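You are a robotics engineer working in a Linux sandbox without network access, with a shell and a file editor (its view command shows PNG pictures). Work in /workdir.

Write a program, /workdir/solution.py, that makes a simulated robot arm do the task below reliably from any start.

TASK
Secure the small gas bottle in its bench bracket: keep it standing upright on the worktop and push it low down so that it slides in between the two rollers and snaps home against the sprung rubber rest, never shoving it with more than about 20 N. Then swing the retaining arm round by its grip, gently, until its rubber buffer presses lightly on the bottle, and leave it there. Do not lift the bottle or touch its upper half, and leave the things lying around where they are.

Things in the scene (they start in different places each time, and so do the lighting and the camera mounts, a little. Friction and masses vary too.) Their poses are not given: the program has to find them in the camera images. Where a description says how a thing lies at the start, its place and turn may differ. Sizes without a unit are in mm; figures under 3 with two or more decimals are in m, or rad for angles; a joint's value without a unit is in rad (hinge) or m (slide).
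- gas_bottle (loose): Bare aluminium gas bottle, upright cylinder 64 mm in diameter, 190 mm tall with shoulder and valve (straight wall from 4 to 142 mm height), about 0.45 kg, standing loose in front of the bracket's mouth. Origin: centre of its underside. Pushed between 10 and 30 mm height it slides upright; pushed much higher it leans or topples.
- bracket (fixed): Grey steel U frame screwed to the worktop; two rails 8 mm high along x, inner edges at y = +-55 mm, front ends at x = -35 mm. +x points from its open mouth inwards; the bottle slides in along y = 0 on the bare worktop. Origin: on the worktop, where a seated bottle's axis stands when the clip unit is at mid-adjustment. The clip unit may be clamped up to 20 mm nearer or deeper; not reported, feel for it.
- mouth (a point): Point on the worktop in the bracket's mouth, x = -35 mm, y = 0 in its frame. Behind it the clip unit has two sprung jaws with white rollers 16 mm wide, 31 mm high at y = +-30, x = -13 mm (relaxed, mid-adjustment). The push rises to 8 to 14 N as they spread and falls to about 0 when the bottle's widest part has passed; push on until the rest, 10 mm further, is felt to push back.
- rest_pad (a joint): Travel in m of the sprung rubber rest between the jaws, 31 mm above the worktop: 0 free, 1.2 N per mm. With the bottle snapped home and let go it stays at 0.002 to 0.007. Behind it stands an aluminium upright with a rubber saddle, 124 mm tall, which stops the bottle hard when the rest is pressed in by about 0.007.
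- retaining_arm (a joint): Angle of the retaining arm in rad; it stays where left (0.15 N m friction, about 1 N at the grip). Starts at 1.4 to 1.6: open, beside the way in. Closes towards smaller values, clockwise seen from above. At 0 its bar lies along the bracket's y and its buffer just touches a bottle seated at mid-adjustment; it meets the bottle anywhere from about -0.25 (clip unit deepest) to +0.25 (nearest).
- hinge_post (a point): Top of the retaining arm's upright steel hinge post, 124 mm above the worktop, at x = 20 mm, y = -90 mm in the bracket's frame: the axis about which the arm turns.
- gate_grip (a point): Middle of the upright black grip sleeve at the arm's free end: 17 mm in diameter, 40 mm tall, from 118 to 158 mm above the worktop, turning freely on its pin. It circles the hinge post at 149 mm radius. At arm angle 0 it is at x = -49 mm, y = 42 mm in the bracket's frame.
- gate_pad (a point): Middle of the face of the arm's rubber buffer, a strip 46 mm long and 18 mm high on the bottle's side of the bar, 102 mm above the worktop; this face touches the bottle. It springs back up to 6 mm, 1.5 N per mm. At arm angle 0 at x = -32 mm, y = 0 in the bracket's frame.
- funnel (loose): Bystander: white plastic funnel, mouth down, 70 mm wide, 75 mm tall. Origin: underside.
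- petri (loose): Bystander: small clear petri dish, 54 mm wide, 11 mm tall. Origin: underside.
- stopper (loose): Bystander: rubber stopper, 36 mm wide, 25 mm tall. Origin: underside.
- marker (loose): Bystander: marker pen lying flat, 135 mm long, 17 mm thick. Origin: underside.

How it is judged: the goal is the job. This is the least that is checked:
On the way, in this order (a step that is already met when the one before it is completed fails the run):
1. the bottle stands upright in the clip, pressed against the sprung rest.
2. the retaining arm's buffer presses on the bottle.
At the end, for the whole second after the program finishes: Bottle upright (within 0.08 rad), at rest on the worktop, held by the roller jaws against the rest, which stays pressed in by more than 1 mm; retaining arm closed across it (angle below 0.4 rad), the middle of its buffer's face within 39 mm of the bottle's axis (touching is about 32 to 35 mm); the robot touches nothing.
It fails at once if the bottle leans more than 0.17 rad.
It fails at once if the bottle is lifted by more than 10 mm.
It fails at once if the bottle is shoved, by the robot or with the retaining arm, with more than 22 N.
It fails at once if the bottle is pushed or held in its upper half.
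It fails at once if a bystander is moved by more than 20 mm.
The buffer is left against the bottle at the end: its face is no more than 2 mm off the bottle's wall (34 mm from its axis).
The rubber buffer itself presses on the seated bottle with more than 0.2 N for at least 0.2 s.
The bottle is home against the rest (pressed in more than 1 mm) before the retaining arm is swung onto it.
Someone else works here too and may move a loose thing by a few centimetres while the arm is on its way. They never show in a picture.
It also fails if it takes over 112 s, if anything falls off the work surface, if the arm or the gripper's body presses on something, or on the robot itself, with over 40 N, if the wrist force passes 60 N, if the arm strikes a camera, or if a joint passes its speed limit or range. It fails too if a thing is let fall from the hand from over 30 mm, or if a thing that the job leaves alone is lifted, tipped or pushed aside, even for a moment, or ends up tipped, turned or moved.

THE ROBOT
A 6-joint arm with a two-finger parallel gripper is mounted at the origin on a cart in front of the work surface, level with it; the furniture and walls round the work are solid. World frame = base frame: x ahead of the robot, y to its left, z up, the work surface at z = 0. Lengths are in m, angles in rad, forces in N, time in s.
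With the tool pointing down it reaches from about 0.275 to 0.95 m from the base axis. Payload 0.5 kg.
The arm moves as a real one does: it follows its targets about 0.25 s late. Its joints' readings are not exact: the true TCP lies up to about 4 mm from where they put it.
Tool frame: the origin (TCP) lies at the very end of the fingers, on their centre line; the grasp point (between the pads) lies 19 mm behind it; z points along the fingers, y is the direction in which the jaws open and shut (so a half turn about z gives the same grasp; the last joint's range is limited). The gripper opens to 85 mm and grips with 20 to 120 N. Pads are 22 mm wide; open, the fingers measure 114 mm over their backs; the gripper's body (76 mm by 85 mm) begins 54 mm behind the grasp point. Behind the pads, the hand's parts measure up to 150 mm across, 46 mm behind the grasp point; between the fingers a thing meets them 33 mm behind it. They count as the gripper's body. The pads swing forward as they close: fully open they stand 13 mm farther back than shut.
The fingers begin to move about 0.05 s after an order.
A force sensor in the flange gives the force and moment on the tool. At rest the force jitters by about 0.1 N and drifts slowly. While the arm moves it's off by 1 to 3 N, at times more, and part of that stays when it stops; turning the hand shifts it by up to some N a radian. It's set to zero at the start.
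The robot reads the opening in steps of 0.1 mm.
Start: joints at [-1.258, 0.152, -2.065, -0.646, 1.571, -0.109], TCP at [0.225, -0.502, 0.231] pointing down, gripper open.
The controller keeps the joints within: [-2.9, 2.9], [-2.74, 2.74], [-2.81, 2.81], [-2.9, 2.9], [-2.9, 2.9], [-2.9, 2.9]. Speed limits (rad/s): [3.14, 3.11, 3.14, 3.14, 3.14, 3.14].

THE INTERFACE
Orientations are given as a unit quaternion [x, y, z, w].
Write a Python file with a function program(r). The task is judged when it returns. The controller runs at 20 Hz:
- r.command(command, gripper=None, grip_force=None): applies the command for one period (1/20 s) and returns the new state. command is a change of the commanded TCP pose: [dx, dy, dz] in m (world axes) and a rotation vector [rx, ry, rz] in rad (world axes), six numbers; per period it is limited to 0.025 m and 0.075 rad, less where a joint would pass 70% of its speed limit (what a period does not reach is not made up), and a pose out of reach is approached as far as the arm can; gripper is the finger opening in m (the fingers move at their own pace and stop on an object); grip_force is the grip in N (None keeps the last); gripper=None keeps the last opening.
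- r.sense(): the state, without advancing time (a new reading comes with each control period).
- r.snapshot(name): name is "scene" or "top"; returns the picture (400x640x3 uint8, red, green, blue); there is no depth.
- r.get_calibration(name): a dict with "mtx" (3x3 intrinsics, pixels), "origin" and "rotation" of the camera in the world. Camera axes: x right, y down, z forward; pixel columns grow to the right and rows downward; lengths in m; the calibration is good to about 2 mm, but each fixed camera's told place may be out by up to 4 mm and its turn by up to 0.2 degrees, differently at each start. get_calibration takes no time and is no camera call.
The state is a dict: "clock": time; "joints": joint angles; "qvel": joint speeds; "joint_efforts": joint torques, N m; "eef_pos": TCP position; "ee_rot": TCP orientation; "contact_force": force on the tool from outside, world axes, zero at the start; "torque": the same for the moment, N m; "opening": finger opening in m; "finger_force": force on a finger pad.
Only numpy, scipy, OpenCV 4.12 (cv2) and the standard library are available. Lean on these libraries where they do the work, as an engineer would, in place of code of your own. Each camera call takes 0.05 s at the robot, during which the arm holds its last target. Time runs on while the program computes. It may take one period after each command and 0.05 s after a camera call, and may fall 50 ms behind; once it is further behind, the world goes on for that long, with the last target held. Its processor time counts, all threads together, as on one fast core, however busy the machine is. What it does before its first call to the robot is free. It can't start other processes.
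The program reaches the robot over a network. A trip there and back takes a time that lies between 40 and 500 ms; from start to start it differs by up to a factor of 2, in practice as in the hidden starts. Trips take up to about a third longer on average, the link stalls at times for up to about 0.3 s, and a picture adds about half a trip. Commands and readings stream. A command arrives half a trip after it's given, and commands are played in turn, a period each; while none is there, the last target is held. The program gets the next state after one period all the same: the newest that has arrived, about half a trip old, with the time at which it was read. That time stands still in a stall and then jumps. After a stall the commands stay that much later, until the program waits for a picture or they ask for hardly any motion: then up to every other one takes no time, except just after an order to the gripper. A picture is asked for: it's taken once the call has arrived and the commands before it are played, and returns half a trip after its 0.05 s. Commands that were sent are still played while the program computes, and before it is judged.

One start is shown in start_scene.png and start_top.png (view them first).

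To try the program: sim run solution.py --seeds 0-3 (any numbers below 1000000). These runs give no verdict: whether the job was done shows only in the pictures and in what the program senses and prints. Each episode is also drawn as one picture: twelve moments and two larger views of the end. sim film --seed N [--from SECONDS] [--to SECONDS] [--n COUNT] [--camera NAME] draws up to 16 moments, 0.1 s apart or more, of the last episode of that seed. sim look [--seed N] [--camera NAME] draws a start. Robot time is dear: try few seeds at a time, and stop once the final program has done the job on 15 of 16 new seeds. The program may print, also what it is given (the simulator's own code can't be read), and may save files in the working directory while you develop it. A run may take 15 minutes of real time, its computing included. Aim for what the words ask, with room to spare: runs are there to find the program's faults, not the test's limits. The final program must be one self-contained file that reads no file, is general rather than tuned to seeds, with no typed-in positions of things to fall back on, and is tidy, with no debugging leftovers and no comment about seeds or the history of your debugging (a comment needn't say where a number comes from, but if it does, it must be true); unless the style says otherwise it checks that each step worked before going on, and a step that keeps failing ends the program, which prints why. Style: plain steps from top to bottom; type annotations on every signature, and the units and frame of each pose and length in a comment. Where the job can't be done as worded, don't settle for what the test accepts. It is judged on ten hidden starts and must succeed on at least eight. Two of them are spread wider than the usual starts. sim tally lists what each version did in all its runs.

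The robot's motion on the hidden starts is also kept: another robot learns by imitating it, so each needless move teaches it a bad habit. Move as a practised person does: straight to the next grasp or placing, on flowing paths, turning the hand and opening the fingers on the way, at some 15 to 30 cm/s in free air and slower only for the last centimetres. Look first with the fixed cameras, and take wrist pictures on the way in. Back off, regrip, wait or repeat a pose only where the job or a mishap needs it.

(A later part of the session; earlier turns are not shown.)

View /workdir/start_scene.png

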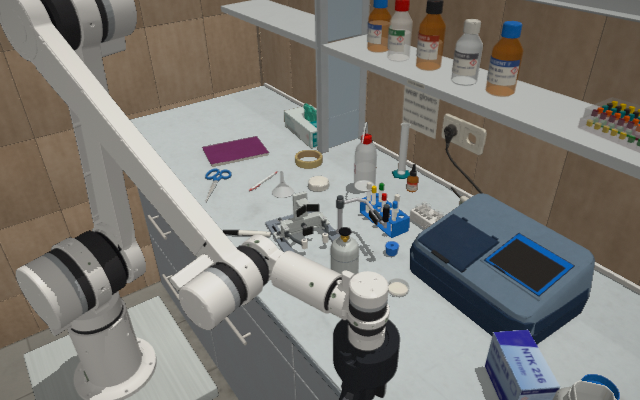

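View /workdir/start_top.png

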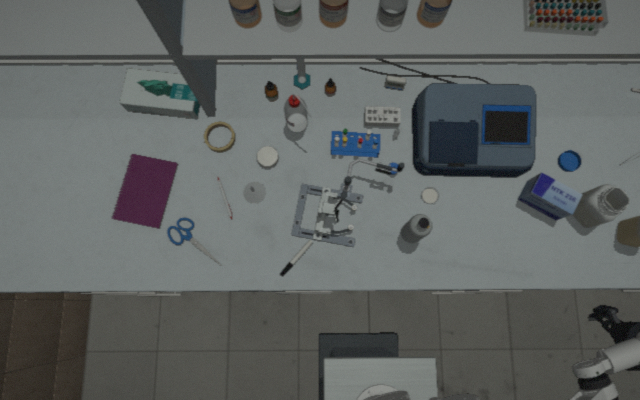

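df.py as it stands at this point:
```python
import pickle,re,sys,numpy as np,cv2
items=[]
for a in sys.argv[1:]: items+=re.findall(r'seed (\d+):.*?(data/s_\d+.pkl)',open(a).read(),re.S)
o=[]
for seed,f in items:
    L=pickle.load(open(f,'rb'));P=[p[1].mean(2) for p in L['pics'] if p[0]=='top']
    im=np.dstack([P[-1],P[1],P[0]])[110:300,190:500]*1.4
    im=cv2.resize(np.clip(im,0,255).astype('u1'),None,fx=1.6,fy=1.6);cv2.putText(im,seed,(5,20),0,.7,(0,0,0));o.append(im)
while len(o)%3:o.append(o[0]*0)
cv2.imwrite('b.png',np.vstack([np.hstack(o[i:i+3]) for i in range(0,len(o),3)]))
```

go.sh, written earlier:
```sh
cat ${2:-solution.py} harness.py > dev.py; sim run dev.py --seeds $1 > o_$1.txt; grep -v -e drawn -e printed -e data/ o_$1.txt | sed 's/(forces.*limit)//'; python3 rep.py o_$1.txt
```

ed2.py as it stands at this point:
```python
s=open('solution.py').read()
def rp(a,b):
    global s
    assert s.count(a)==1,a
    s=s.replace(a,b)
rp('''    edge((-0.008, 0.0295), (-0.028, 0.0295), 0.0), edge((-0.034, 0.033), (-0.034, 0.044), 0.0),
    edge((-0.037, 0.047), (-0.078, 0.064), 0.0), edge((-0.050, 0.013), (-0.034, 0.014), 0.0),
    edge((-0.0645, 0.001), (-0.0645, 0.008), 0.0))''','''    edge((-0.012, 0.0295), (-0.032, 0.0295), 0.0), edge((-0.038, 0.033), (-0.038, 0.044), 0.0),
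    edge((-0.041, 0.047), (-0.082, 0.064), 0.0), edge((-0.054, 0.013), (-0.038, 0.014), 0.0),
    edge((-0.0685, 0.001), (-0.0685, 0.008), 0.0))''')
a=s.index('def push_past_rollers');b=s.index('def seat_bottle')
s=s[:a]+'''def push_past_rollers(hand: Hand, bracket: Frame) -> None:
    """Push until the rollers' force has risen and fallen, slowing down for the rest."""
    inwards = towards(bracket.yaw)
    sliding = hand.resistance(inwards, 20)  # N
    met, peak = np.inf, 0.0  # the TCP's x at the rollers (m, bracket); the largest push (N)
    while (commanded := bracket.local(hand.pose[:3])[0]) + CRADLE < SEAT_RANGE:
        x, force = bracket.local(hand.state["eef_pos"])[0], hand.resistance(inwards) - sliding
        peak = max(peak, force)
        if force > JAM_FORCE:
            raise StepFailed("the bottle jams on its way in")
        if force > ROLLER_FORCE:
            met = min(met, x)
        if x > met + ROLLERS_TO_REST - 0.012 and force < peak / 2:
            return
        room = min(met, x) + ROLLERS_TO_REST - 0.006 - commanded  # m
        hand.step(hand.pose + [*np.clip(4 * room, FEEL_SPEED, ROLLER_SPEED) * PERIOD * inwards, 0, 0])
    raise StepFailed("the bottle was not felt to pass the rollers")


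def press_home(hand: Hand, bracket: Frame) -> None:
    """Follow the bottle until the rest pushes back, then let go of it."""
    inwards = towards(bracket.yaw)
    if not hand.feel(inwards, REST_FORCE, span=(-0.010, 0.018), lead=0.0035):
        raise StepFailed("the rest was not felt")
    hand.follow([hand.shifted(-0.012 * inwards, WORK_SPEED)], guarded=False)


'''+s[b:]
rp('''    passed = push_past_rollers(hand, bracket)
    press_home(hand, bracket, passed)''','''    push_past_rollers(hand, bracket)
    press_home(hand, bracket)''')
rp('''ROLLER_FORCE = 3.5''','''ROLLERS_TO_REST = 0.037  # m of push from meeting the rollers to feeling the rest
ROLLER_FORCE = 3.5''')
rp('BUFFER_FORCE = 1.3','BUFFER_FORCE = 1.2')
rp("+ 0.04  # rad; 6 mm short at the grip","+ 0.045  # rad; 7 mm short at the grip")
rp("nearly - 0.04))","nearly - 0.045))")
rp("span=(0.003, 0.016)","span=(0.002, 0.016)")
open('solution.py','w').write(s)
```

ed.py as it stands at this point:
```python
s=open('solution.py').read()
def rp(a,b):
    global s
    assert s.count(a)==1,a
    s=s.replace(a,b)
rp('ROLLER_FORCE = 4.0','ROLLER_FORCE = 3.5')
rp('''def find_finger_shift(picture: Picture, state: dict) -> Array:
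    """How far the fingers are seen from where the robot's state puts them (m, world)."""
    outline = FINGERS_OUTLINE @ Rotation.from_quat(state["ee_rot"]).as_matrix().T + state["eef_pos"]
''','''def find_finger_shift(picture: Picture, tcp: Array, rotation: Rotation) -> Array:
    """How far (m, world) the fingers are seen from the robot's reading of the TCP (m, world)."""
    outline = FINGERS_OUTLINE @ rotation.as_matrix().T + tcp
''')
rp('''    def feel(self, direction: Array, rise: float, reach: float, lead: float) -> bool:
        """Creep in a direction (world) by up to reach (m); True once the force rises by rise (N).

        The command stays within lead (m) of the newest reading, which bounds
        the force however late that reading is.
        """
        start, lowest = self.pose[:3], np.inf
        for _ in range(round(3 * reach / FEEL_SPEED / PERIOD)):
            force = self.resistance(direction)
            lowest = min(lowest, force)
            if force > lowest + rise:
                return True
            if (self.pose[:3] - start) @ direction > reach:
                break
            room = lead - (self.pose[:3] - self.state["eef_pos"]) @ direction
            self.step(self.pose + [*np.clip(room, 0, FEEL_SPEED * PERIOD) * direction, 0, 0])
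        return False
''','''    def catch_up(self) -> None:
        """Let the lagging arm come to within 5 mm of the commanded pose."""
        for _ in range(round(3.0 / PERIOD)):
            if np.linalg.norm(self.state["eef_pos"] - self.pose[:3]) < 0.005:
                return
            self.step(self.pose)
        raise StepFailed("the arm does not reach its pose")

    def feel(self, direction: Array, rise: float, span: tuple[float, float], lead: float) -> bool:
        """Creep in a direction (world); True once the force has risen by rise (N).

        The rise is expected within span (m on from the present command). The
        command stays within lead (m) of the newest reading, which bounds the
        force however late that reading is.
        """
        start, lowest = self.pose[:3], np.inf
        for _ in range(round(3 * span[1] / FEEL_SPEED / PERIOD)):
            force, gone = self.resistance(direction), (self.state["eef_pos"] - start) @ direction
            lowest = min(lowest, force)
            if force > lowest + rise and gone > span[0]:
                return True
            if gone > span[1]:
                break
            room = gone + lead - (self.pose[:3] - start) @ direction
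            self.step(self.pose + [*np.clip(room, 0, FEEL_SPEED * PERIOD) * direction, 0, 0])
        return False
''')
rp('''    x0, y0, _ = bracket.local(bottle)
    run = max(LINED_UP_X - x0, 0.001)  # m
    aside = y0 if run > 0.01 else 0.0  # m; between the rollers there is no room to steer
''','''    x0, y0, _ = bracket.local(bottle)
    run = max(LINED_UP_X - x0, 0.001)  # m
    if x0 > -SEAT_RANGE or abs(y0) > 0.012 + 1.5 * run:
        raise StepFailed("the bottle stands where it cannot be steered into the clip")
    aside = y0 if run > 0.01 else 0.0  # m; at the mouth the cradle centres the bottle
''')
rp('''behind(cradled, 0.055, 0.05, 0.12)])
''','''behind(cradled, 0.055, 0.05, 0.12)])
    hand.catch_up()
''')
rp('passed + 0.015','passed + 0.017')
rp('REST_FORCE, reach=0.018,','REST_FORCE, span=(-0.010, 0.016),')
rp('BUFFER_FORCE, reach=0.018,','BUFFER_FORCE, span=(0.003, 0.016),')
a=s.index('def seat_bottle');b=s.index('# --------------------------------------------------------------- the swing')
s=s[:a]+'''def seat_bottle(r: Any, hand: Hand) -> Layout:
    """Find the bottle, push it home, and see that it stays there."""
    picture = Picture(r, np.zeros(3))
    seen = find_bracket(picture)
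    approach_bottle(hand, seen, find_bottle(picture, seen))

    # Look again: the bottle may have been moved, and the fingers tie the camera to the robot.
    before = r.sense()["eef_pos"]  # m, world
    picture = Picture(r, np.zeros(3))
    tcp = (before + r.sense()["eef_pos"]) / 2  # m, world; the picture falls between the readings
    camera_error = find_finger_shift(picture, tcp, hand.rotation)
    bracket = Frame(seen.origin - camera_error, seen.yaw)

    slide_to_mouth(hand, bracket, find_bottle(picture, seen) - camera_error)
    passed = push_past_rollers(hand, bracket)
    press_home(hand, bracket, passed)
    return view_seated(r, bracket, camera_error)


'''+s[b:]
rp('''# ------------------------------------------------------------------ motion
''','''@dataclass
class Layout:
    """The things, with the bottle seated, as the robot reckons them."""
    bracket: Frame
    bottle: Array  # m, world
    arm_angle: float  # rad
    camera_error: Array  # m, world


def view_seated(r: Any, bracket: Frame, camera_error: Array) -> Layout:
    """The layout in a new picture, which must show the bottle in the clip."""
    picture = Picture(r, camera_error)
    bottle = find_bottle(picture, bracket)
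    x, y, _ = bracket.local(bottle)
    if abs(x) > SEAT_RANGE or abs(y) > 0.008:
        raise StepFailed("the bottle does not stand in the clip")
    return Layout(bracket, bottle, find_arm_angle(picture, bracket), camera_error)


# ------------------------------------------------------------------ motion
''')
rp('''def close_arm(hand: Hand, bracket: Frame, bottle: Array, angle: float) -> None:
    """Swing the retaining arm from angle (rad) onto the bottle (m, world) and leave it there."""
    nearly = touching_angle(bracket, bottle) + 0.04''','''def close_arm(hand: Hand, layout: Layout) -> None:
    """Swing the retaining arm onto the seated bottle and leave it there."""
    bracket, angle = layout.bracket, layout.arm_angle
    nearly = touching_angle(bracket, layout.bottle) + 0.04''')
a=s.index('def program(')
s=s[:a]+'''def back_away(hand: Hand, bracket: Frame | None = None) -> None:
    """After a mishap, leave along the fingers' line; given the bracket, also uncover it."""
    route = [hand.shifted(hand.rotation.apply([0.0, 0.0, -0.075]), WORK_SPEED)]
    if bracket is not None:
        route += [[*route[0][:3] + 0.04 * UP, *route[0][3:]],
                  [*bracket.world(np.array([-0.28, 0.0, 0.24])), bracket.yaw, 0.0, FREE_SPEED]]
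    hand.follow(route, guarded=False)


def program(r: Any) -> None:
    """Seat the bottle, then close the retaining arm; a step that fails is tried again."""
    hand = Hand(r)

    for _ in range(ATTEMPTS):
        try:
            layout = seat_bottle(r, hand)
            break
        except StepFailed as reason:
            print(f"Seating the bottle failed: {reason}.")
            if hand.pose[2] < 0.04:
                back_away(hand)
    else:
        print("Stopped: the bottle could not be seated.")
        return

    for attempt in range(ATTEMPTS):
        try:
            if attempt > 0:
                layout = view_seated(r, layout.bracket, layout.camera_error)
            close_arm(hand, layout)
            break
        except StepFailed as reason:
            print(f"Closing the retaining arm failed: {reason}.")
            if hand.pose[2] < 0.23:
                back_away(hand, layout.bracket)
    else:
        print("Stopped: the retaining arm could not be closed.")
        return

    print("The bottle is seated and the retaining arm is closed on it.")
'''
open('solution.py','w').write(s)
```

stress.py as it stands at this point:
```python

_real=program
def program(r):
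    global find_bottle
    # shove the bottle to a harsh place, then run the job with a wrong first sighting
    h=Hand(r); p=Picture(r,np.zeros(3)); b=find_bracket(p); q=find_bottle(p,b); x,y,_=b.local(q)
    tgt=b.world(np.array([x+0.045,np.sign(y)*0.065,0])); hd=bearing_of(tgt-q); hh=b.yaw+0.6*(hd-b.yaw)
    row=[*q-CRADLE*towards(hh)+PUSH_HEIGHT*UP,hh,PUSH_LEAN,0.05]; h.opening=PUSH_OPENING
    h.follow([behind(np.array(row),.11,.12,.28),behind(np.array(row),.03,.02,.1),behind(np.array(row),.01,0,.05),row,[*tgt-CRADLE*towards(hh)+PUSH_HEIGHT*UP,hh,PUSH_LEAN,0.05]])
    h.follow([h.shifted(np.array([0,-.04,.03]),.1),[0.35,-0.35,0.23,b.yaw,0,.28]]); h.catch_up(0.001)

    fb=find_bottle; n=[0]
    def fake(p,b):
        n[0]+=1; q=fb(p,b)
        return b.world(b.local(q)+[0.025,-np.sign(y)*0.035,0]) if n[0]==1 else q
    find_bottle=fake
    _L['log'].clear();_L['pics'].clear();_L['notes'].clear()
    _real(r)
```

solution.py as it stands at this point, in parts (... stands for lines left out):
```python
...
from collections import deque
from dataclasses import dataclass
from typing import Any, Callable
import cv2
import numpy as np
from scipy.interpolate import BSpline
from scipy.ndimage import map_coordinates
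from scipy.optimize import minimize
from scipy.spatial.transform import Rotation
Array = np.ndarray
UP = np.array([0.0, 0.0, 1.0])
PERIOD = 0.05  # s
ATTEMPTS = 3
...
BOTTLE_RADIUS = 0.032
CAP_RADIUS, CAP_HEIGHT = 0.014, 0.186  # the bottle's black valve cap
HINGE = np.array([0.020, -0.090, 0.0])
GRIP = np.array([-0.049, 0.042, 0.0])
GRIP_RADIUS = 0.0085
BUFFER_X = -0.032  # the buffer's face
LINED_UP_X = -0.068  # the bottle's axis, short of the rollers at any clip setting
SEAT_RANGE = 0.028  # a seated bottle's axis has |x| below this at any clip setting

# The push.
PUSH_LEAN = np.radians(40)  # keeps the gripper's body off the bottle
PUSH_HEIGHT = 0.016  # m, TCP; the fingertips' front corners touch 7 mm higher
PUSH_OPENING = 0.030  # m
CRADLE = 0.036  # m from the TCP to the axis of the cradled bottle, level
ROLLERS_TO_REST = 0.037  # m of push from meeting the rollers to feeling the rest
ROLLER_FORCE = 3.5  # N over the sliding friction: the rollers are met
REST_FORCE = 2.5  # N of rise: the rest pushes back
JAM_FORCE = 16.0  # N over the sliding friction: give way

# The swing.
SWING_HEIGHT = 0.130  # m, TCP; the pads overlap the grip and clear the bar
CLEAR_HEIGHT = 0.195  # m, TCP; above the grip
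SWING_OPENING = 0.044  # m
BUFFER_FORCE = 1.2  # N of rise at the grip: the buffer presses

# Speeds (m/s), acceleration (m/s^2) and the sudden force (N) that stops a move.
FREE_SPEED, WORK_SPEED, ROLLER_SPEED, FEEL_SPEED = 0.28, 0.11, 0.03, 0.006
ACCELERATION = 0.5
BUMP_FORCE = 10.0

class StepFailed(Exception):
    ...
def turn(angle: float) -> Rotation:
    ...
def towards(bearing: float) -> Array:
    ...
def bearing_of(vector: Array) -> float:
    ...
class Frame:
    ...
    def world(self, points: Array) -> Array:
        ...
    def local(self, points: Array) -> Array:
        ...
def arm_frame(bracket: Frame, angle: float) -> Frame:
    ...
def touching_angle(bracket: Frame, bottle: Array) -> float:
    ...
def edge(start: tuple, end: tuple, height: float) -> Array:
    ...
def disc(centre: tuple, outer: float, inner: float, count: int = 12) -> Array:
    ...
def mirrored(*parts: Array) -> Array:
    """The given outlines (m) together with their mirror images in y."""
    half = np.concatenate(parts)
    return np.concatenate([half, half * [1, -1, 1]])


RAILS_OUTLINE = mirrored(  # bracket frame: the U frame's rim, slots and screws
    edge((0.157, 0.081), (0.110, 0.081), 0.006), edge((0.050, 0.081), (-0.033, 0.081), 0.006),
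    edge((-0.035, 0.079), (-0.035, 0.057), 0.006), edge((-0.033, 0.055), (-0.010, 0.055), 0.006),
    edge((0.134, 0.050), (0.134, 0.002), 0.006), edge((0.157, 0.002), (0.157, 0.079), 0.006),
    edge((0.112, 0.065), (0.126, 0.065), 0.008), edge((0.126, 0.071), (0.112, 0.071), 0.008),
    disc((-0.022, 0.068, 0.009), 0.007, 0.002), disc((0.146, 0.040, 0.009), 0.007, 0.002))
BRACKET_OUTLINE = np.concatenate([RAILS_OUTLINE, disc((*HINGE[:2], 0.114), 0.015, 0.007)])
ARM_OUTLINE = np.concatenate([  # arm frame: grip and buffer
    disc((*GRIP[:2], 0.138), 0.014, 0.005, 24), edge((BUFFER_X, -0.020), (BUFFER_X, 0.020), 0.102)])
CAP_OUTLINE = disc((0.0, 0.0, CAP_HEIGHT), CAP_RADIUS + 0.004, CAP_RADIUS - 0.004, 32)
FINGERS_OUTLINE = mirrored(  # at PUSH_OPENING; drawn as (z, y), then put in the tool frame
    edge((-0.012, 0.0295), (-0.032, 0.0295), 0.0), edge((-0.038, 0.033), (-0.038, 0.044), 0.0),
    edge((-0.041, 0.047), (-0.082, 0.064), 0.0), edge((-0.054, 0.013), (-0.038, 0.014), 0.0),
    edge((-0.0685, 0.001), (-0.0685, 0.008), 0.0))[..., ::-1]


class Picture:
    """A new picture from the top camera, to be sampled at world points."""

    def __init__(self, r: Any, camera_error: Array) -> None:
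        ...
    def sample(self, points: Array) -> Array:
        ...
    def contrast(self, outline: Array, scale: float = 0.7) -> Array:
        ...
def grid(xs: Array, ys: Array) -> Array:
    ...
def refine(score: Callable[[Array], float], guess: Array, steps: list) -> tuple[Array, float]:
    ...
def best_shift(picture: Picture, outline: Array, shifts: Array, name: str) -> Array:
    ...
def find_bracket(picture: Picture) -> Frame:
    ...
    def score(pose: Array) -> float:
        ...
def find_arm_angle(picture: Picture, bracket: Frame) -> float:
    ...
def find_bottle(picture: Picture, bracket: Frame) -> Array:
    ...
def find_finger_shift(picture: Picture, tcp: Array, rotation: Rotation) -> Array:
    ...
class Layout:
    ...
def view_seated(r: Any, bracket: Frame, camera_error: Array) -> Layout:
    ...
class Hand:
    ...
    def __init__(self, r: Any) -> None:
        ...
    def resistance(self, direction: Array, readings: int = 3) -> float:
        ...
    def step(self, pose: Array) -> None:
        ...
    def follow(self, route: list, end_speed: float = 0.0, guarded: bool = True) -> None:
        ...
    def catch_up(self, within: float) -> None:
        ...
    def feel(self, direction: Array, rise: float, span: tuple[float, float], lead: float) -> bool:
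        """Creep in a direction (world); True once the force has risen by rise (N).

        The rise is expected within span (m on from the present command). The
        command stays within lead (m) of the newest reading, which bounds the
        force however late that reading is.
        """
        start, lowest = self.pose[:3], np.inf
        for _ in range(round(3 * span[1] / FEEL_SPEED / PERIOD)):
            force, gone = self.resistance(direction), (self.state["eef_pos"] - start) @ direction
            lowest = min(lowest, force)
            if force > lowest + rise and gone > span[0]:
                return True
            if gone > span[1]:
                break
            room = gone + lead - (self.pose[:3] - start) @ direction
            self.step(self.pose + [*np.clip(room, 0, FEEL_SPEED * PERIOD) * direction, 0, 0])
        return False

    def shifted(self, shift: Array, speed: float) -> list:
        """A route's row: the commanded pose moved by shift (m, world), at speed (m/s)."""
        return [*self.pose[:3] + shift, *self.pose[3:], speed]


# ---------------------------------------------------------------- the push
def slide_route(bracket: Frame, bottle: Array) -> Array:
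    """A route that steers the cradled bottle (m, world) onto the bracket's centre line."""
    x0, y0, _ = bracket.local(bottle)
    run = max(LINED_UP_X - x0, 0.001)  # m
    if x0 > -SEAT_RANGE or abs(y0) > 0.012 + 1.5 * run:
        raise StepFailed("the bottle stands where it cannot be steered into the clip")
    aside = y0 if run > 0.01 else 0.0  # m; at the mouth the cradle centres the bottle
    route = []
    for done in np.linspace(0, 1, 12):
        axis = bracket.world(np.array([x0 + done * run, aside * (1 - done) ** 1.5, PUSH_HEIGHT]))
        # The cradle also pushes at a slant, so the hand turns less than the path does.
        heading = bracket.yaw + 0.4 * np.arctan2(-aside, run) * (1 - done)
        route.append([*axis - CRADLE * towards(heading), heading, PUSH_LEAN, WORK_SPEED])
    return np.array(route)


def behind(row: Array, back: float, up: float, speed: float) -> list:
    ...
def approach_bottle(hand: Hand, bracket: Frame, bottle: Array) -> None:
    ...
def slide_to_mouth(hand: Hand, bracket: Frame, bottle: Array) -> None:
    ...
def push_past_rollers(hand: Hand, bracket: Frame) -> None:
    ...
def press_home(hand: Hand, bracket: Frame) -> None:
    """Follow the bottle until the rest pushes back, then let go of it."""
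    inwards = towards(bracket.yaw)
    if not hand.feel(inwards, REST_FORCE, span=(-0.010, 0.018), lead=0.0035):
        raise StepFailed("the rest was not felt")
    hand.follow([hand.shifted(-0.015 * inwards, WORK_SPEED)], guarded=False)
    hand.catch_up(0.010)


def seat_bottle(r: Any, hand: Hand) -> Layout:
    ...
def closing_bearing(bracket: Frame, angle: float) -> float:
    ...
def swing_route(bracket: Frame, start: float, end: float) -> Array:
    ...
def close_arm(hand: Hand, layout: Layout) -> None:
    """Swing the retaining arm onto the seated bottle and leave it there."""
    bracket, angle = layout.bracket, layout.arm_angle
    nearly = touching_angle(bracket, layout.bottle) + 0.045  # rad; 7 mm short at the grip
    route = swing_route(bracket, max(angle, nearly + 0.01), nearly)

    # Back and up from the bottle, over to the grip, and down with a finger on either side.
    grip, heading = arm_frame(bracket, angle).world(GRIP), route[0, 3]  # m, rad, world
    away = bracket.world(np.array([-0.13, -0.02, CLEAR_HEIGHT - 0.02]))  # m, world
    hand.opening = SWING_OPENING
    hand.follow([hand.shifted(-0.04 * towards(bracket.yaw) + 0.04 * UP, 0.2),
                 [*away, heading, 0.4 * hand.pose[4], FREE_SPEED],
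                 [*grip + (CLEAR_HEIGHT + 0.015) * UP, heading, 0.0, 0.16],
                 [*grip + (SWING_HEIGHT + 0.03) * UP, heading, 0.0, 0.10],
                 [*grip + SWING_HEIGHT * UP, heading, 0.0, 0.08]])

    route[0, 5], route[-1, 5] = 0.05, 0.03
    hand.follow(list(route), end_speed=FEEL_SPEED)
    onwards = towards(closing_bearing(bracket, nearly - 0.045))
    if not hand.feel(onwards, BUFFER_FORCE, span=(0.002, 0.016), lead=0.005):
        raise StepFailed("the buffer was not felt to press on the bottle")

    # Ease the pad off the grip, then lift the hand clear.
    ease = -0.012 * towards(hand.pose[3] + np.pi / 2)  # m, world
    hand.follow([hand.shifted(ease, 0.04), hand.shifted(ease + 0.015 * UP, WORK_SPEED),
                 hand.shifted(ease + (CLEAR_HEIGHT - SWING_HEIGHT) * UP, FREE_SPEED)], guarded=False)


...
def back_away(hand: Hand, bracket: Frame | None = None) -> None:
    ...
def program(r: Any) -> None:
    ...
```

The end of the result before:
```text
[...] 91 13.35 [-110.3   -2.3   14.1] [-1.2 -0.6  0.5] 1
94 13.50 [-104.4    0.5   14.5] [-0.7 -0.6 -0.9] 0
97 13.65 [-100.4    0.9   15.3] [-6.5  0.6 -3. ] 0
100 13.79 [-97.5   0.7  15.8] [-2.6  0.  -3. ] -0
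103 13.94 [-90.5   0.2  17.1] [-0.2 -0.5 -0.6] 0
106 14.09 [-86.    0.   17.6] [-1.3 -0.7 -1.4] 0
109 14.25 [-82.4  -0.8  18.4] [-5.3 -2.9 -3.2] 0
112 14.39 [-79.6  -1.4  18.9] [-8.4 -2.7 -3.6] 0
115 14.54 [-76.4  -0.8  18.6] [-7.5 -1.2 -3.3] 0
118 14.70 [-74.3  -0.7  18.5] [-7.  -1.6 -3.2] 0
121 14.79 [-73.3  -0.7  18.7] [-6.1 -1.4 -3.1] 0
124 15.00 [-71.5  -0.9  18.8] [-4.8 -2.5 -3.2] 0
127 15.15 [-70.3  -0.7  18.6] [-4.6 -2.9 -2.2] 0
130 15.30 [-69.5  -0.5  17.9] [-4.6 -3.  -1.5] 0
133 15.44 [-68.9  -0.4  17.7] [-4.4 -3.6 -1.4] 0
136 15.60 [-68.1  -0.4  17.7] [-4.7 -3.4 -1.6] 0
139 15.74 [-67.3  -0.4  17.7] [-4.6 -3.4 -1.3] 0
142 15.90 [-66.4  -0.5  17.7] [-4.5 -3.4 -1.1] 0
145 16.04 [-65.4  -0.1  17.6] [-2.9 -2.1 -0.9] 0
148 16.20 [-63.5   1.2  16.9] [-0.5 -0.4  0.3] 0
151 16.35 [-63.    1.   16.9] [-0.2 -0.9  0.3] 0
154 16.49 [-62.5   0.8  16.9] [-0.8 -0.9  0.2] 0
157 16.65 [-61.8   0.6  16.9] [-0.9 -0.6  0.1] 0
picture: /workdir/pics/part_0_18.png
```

```bash
cd /workdir; cat > ed4.py <<'E'
s=open('solution.py').read()
def rp(a,b):
    global s
    assert s.count(a)==1,a
    s=s.replace(a,b)
rp('PUSH_OPENING = 0.030  # m\n','PUSH_OPENING = 0.036  # m\nPUSH_SLANT = np.radians(15)  # most between heading and path; the bottle rolls out at 34 degrees\n')
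rp('CRADLE = 0.036','CRADLE = 0.034')
rp('JAM_FORCE = 16.0','JAM_FORCE = 15.0')
rp('''    edge((-0.012, 0.0295), (-0.032, 0.0295), 0.0), edge((-0.038, 0.033), (-0.038, 0.044), 0.0),
    edge((-0.041, 0.047), (-0.082, 0.064), 0.0), edge((-0.054, 0.013), (-0.038, 0.014), 0.0),
''','''    edge((-0.012, 0.0325), (-0.032, 0.0325), 0.0), edge((-0.0385, 0.036), (-0.0385, 0.047), 0.0),
    edge((-0.042, 0.050), (-0.083, 0.065), 0.0), edge((-0.054, 0.016), (-0.038, 0.017), 0.0),
''')
rp('''    for done in np.linspace(0, 1, 12):
        axis = bracket.world(np.array([x0 + done * run, aside * (1 - done) ** 1.5, PUSH_HEIGHT]))
        # The cradle also pushes at a slant, so the hand turns less than the path does.
        heading = bracket.yaw + 0.4 * np.arctan2(-aside, run) * (1 - done)
''','''    for left in np.linspace(1, 0, 16) ** 1.5:
        axis = bracket.world(np.array([x0 + (1 - left) * run, aside * left ** 1.4, PUSH_HEIGHT]))
        course = np.arctan2(-1.4 * aside * left ** 0.4, run)  # rad, bracket
        # The cradle can push at a slant, so the hand turns less than the path does.
        heading = bracket.yaw + course - np.clip(0.6 * course, -PUSH_SLANT, PUSH_SLANT)
''')
rp('''    if not hand.feel(inwards, REST_FORCE, span=(-0.010, 0.018), lead=0.0035):''','''    deepest = SEAT_RANGE - CRADLE - bracket.local(hand.pose[:3])[0]  # m on from here
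    if not hand.feel(inwards, REST_FORCE, span=(-0.010, deepest + 0.002), lead=0.0035):''')
rp('range(round(3 * span[1] / FEEL_SPEED / PERIOD))','range(round((2.0 + 3 * span[1] / FEEL_SPEED) / PERIOD))')
open('solution.py','w').write(s)
E
python3 ed4.py; cat solution.py stress.py > st.py; sh go.sh 17-20 st.py; python3 df.py o_17-20.txt
```

View /workdir/a.png

View /workdir/b.png

```text
seed 17: stopped at 12.14 s: the arm or the gripper's body pressed on something with over 40 N (gripper body on spectrophotometer_c4) (12.14 s, 0.29 s of it while the program computed)
  peaks : {'wrist_N': 47.37, 'joint_speed': 0.26}
seed 18: ran (32.5 s, 0.29 s of it while the program computed)
  peaks : {'wrist_N': 9.13, 'joint_speed': 0.39}
    The bottle is seated and the retaining arm is closed on it.
seed 19: stopped at 12.00 s: the arm or the gripper's body pressed on something with over 40 N (gripper body on spectrophotometer_c0) (12.0 s, 0.3 s of it while the program computed)
  peaks : {'wrist_N': 52.91, 'joint_speed': 0.26}
seed 20: ran (33.5 s, 0.3 s of it while the program computed)
  peaks : {'wrist_N': 10.0, 'joint_speed': 0.4}
    The bottle is seated and the retaining arm is closed on it.
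4 run
seed 17 T 0.0 br [533.3  74.6] 86 err [-3.1  0.7] bottle [-131.4  -59.4] moved [ 0.3 -0.4] seated [-131.3  -56.6] q6max 0.74 stall 0.32
seed 18 T 29.2 br [531.9 223.9] 85 err [0.5 5.5] bottle [-128.   -62.2] moved [0.  0.2] seated [ 7.2 -1.2] q6max 2.77 stall 0.32
   push: peak roll 6.9 rest 2.6 |F| 7.2; fall x 0.0, feel start 1.1, stop x 12.4 (1.9s)
   swing: ok True peak 2.1, trigger at 3.3 max 5.0 mm past touch (2.6s) END bottle [ 7.8 -0.5] gap -1.8 mm ang -0.11 q 0.72
seed 19 T 0.0 br [531.6  50.7] 89 err [2.9 4.7] bottle [-141.1  -64. ] moved [-0.1  0.3] seated [-136.   -66.7] q6max 0.68 stall 0.34
seed 20 T 29.9 br [521.2 210. ] 89 err [-0.  -4.4] bottle [-139.7  -61.3] moved [0.5 0. ] seated [-3.5 -0.7] q6max 2.53 stall 0.49
   push: peak roll 8.6 rest 5.6 |F| 10.4; fall x 0.0, feel start -13.4, stop x -0.6 (2.5s)
   swing: ok True peak 2.5, trigger at 1.9 max 4.0 mm past touch (2.6s) END bottle [-2.5 -0.4] gap -1.8 mm ang 0.01 q 0.79
```

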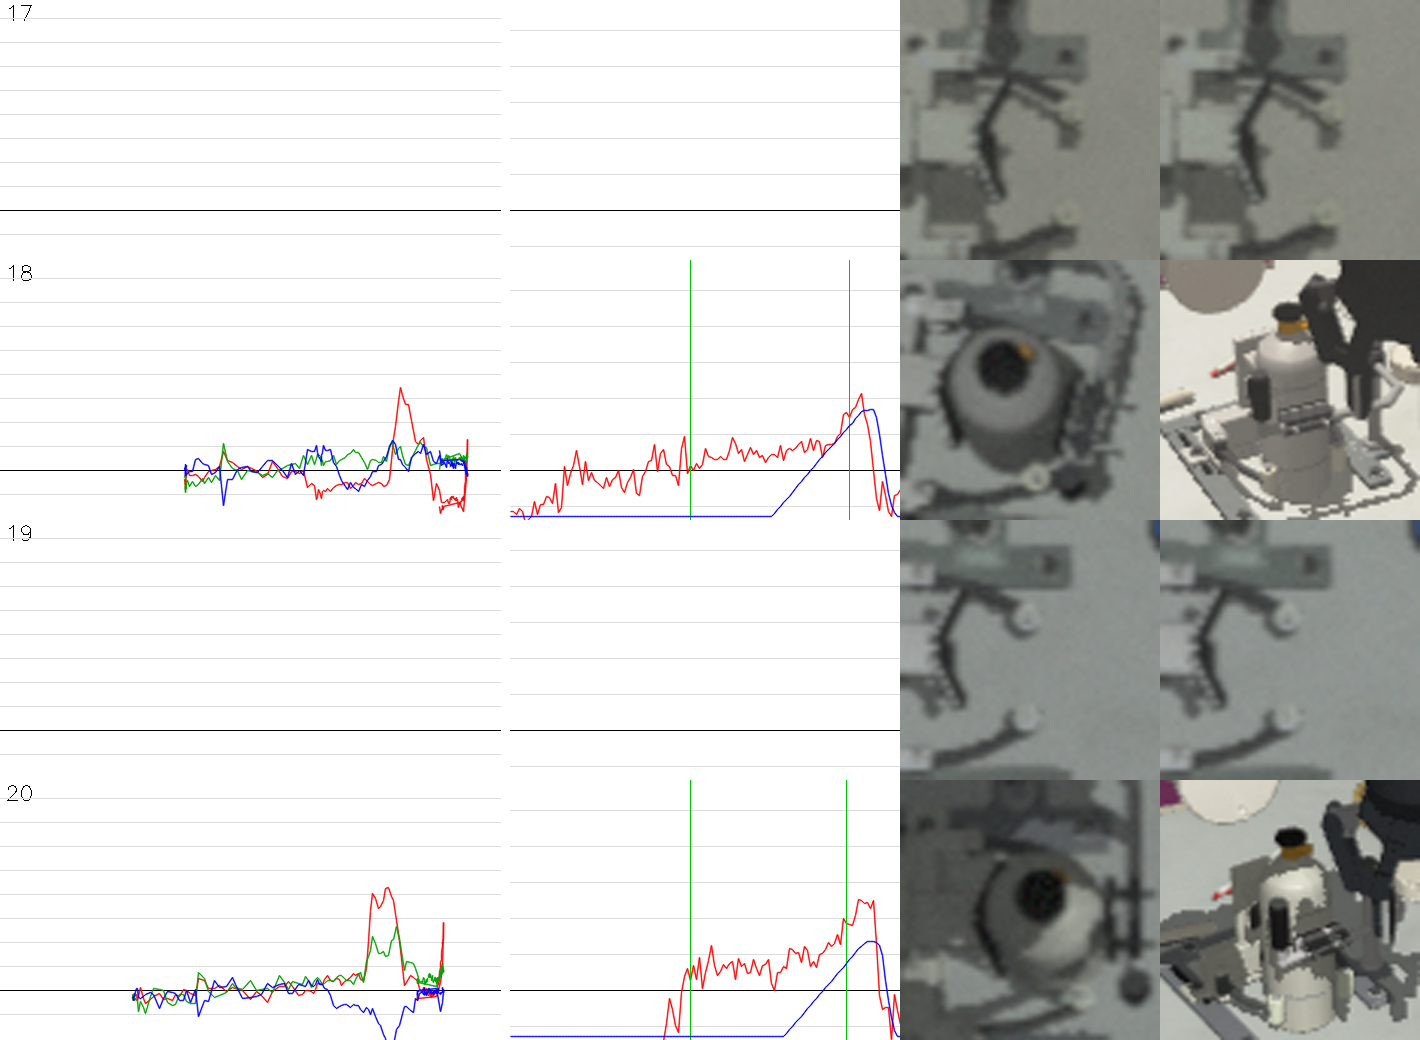

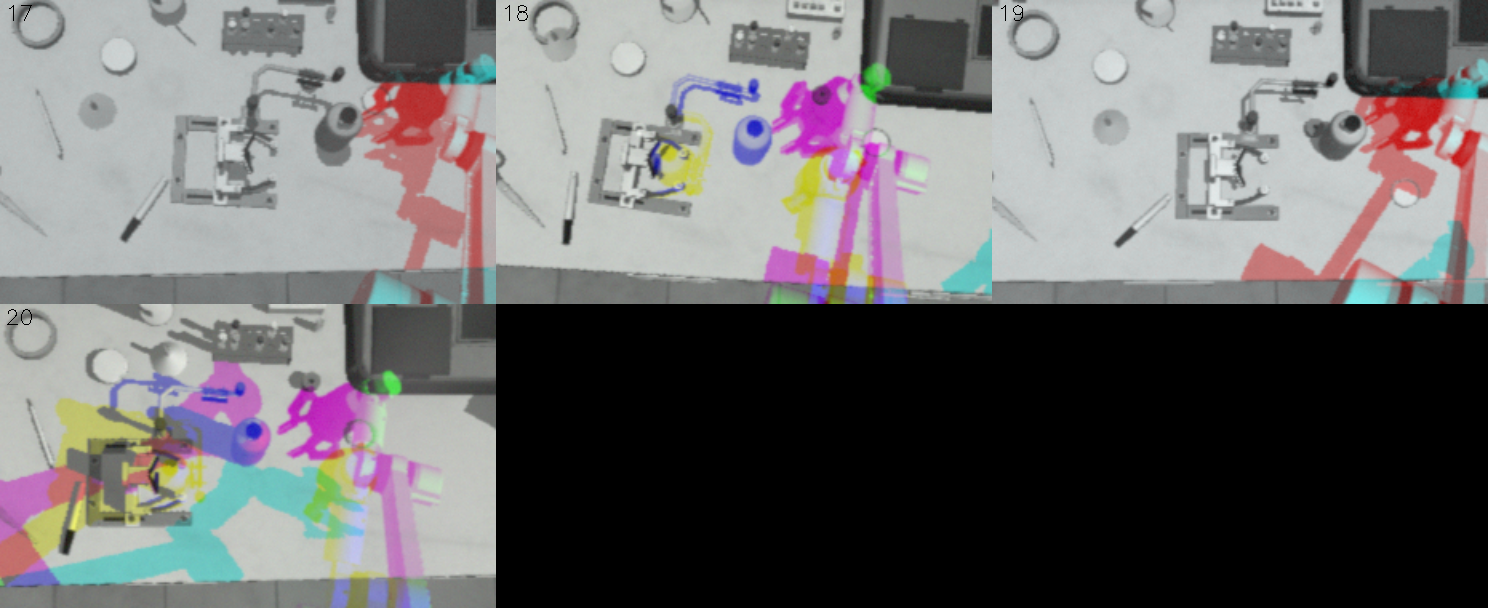

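```bash
cd /workdir; cat > sw.py <<'E'
import pickle,glob,numpy as np,cv2
im=np.full((1400,1200,3),255,'u1');k=0
for f in sorted(glob.glob('data/s_*'))[3:]:
    L=pickle.load(open(f,'rb'));fe=[n for n in L['notes'] if n[0]=='feel']
    if not any(n[0]=='close_arm' for n in L['notes']):continue
    _,fi,fj,(ok,d)=fe[-1];S=[s for c,s in L['log']];P=np.array([s['eef_pos'] for s in S])@d*1e3;F=-np.array([s['contact_force'] for s in S])@d
    c0=(L['pics'][0][3]['eef_pos']+sum(c[:3] for c,s in L['log'][:fi]))@d*1e3
    Fm=np.array([np.median(F[i-2:i+1]) if i>1 else 0 for i in range(len(F))]);t=np.arange(fi-10,min(fj+22,len(F)));x=P[t]-c0;b=Fm[fi:fj].min()
    ox,oy=(k%3)*400+250,(k//3)*250+200
    for j in range(-1,5):cv2.line(im,(ox-240,oy-j*40),(ox+140,oy-j*40),(210,)*3 if j else (0,0,0))
    for j in range(-20,15,5):cv2.line(im,(ox+j*10,oy+40),(ox+j*10,oy-170),(210,)*3 if j else (0,0,0))
    cv2.polylines(im,[np.c_[ox+np.clip(x,-24,14)*10,oy-(Fm[t]-b)*40].astype('i4')],False,(0,0,255),1,cv2.LINE_AA);cv2.circle(im,(int(ox+x[10]*10),int(oy-(Fm[fi]-b)*40)),4,(0,160,0),-1);k+=1
    print(round(Fm[fj:fj+12].max()-np.median(F[fj+16:fj+19]),1),end=' ')
cv2.imwrite('a.png',im)
E
python3 sw.py
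```

View /workdir/a.png

```text
5.1 4.4 2.9 2.7 3.6 4.8 3.4 3.6 3.6 2.9 3.4 3.2 3.4 3.1 2.6
```

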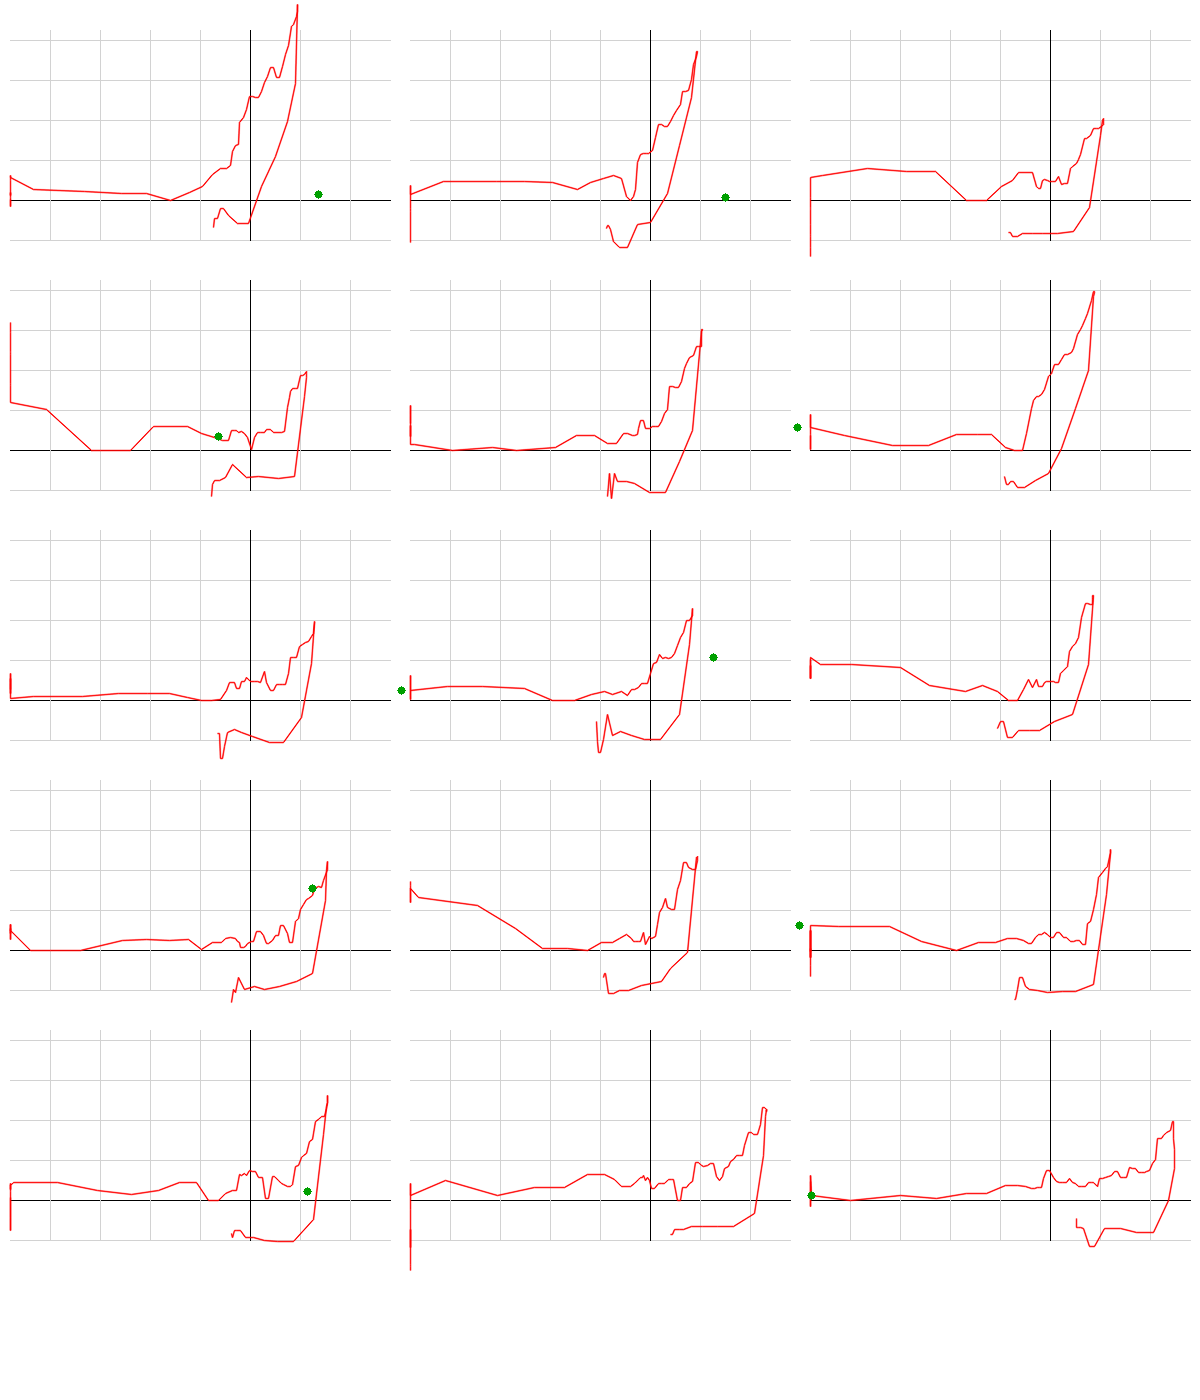

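```bash
cd /workdir; cat > ed5.py <<'E'
s=open('solution.py').read()
def rp(a,b):
    global s
    assert s.count(a)==1,a
    s=s.replace(a,b)
rp('''PUSH_OPENING = 0.036  # m
PUSH_SLANT = np.radians(15)  # most between heading and path; the bottle rolls out at 34 degrees
''','''PUSH_OPENING = 0.040  # m; the cradle holds the bottle up to a slant of 39 degrees
SLANT_IN, SLANT_OUT = np.radians([30, 15])  # allowed, with the wrist towards or away from the robot
''')
rp('CRADLE = 0.034','CRADLE = 0.0315')
rp('SWING_OPENING = 0.044','SWING_OPENING = 0.046')
rp('BUFFER_FORCE = 1.2','BUFFER_FORCE = 1.3')
rp('''    edge((-0.012, 0.0325), (-0.032, 0.0325), 0.0), edge((-0.0385, 0.036), (-0.0385, 0.047), 0.0),
    edge((-0.042, 0.050), (-0.083, 0.065), 0.0), edge((-0.054, 0.016), (-0.038, 0.017), 0.0),
''','''    edge((-0.013, 0.0345), (-0.033, 0.0345), 0.0), edge((-0.039, 0.038), (-0.039, 0.049), 0.0),
    edge((-0.042, 0.052), (-0.084, 0.0655), 0.0), edge((-0.055, 0.018), (-0.039, 0.019), 0.0),
''')
a=s.index('    for left in np.linspace');b=s.index('        route.append([*axis')
s=s[:a]+'''    for left in np.linspace(1, 0, 16) ** 1.5:
        axis = bracket.world(np.array([x0 + (1 - left) * run, aside * left ** 1.25, PUSH_HEIGHT]))
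        course = bracket.yaw + np.arctan2(-1.25 * aside * left ** 0.25, run)  # rad, world
        # Pushing at a slant keeps the wrist off the things at the back of the bench.
        wanted = bracket.yaw - left * max(bracket.yaw - np.pi / 2, 0.0)  # rad, world
        heading = np.clip(wanted, course - SLANT_IN, course + SLANT_OUT)
'''+s[b:]
a=s.index('    def feel(');b=s.index('    def shifted')
s=s[:a]+'''    def feel(self, direction: Array, rise: float, reach: float, lead: float) -> bool:
        """Creep up to reach (m) in a direction (world); True once the force has risen by rise (N).

        The command stays within lead (m) of the newest reading, which bounds
        the force however late that reading is.
        """
        start, felt = self.pose[:3], []
        for _ in range(round((2.0 + 3 * reach / FEEL_SPEED) / PERIOD)):
            gone = (self.state["eef_pos"] - start) @ direction  # m
            if gone > reach:
                break
            if gone > -0.007:  # the sensor is steady only once the lagging arm has slowed
                felt.append(self.resistance(direction))
                if felt[-1] > np.percentile(felt, 20) + rise:
                    return True
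            room = gone + lead - (self.pose[:3] - start) @ direction  # m
            self.step(self.pose + [*np.clip(room, 0, FEEL_SPEED * PERIOD) * direction, 0, 0])
        return False

'''+s[b:]
rp('span=(-0.010, deepest + 0.002)','reach=deepest + 0.002')
rp('span=(0.002, 0.016)','reach=0.020')
open('solution.py','w').write(s)
E
python3 ed5.py; sed -i 's/hh=b.yaw+0.6\*(hd-b.yaw)/hh=b.yaw+0.3*(hd-b.yaw)/' stress.py; cat solution.py stress.py > st.py; sh go.sh 17-19 st.py; cp a.png a1.png; sh go.sh 2-2 st.py
```

View /workdir/a1.png

```text
seed 17: ran (28.98 s, 0.3 s of it while the program computed)
  peaks : {'wrist_N': 9.85, 'joint_speed': 0.27}
    The bottle is seated and the retaining arm is closed on it.
seed 18: ran (32.53 s, 0.3 s of it while the program computed)
  peaks : {'wrist_N': 9.56, 'joint_speed': 0.34}
    The bottle is seated and the retaining arm is closed on it.
seed 19: ran (30.56 s, 0.3 s of it while the program computed)
  peaks : {'wrist_N': 8.53, 'joint_speed': 0.23}
    The bottle is seated and the retaining arm is closed on it.
3 run
seed 17 T 25.7 br [533.3  74.6] 86 err [-2.6  1. ] bottle [-130.7  -60.3] moved [ 0.1 -0. ] seated [-9.7  0.9] q6max 2.21 stall 0.34
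   push: peak roll 9.6 rest 6.2 |F| 10.4; fall x 0.0, feel start -18.7, stop x -7.0 (1.9s)
   swing: ok True peak 2.8, trigger at -0.6 max 1.1 mm past touch (2.0s) END bottle [-9.  1.] gap -1.8 mm ang 0.08 q 0.72
seed 18 T 29.3 br [531.9 223.9] 85 err [0.9 6.4] bottle [-127.   -62.5] moved [0.2 0.1] seated [ 7.  -1.2] q6max 2.77 stall 0.32
   push: peak roll 7.8 rest 4.0 |F| 7.9; fall x 0.0, feel start 0.2, stop x 12.8 (2.1s)
   swing: ok True peak 2.6, trigger at 4.6 max 6.3 mm past touch (2.9s) END bottle [ 7.7 -1. ] gap -1.9 mm ang -0.11 q 0.71
seed 19 T 27.2 br [531.6  50.7] 89 err [3.3 5.3] bottle [-140.4  -64.6] moved [ 0.9 -0.4] seated [8.6 2.1] q6max 2.35 stall 0.33
   push: peak roll 7.7 rest 5.7 |F| 8.2; fall x 0.0, feel start -1.8, stop x 11.7 (2.1s)
   swing: ok True peak 2.9, trigger at 0.2 max 2.4 mm past touch (2.2s) END bottle [10.5  2.4] gap -0.1 mm ang -0.12 q 0.80
seed 2: ran (30.02 s, 0.29 s of it while the program computed)
  peaks : {'wrist_N': 8.76, 'joint_speed': 0.32}
    The bottle is seated and the retaining arm is closed on it.
1 run
seed 2 T 26.7 br [481.4 136.3] 95 err [3.7 1.2] bottle [-142.6   60.7] moved [-0.3 -0.1] seated [-12.1  -0. ] q6max 2.13 stall 0.37
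   push: peak roll 7.2 rest 6.8 |F| 8.2; fall x 0.0, feel start -22.3, stop x -9.4 (2.4s)
   swing: ok True peak 3.4, trigger at 0.4 max 2.1 mm past touch (2.4s) END bottle [-11.3  -0.1] gap -1.9 mm ang 0.10 q 0.53
```

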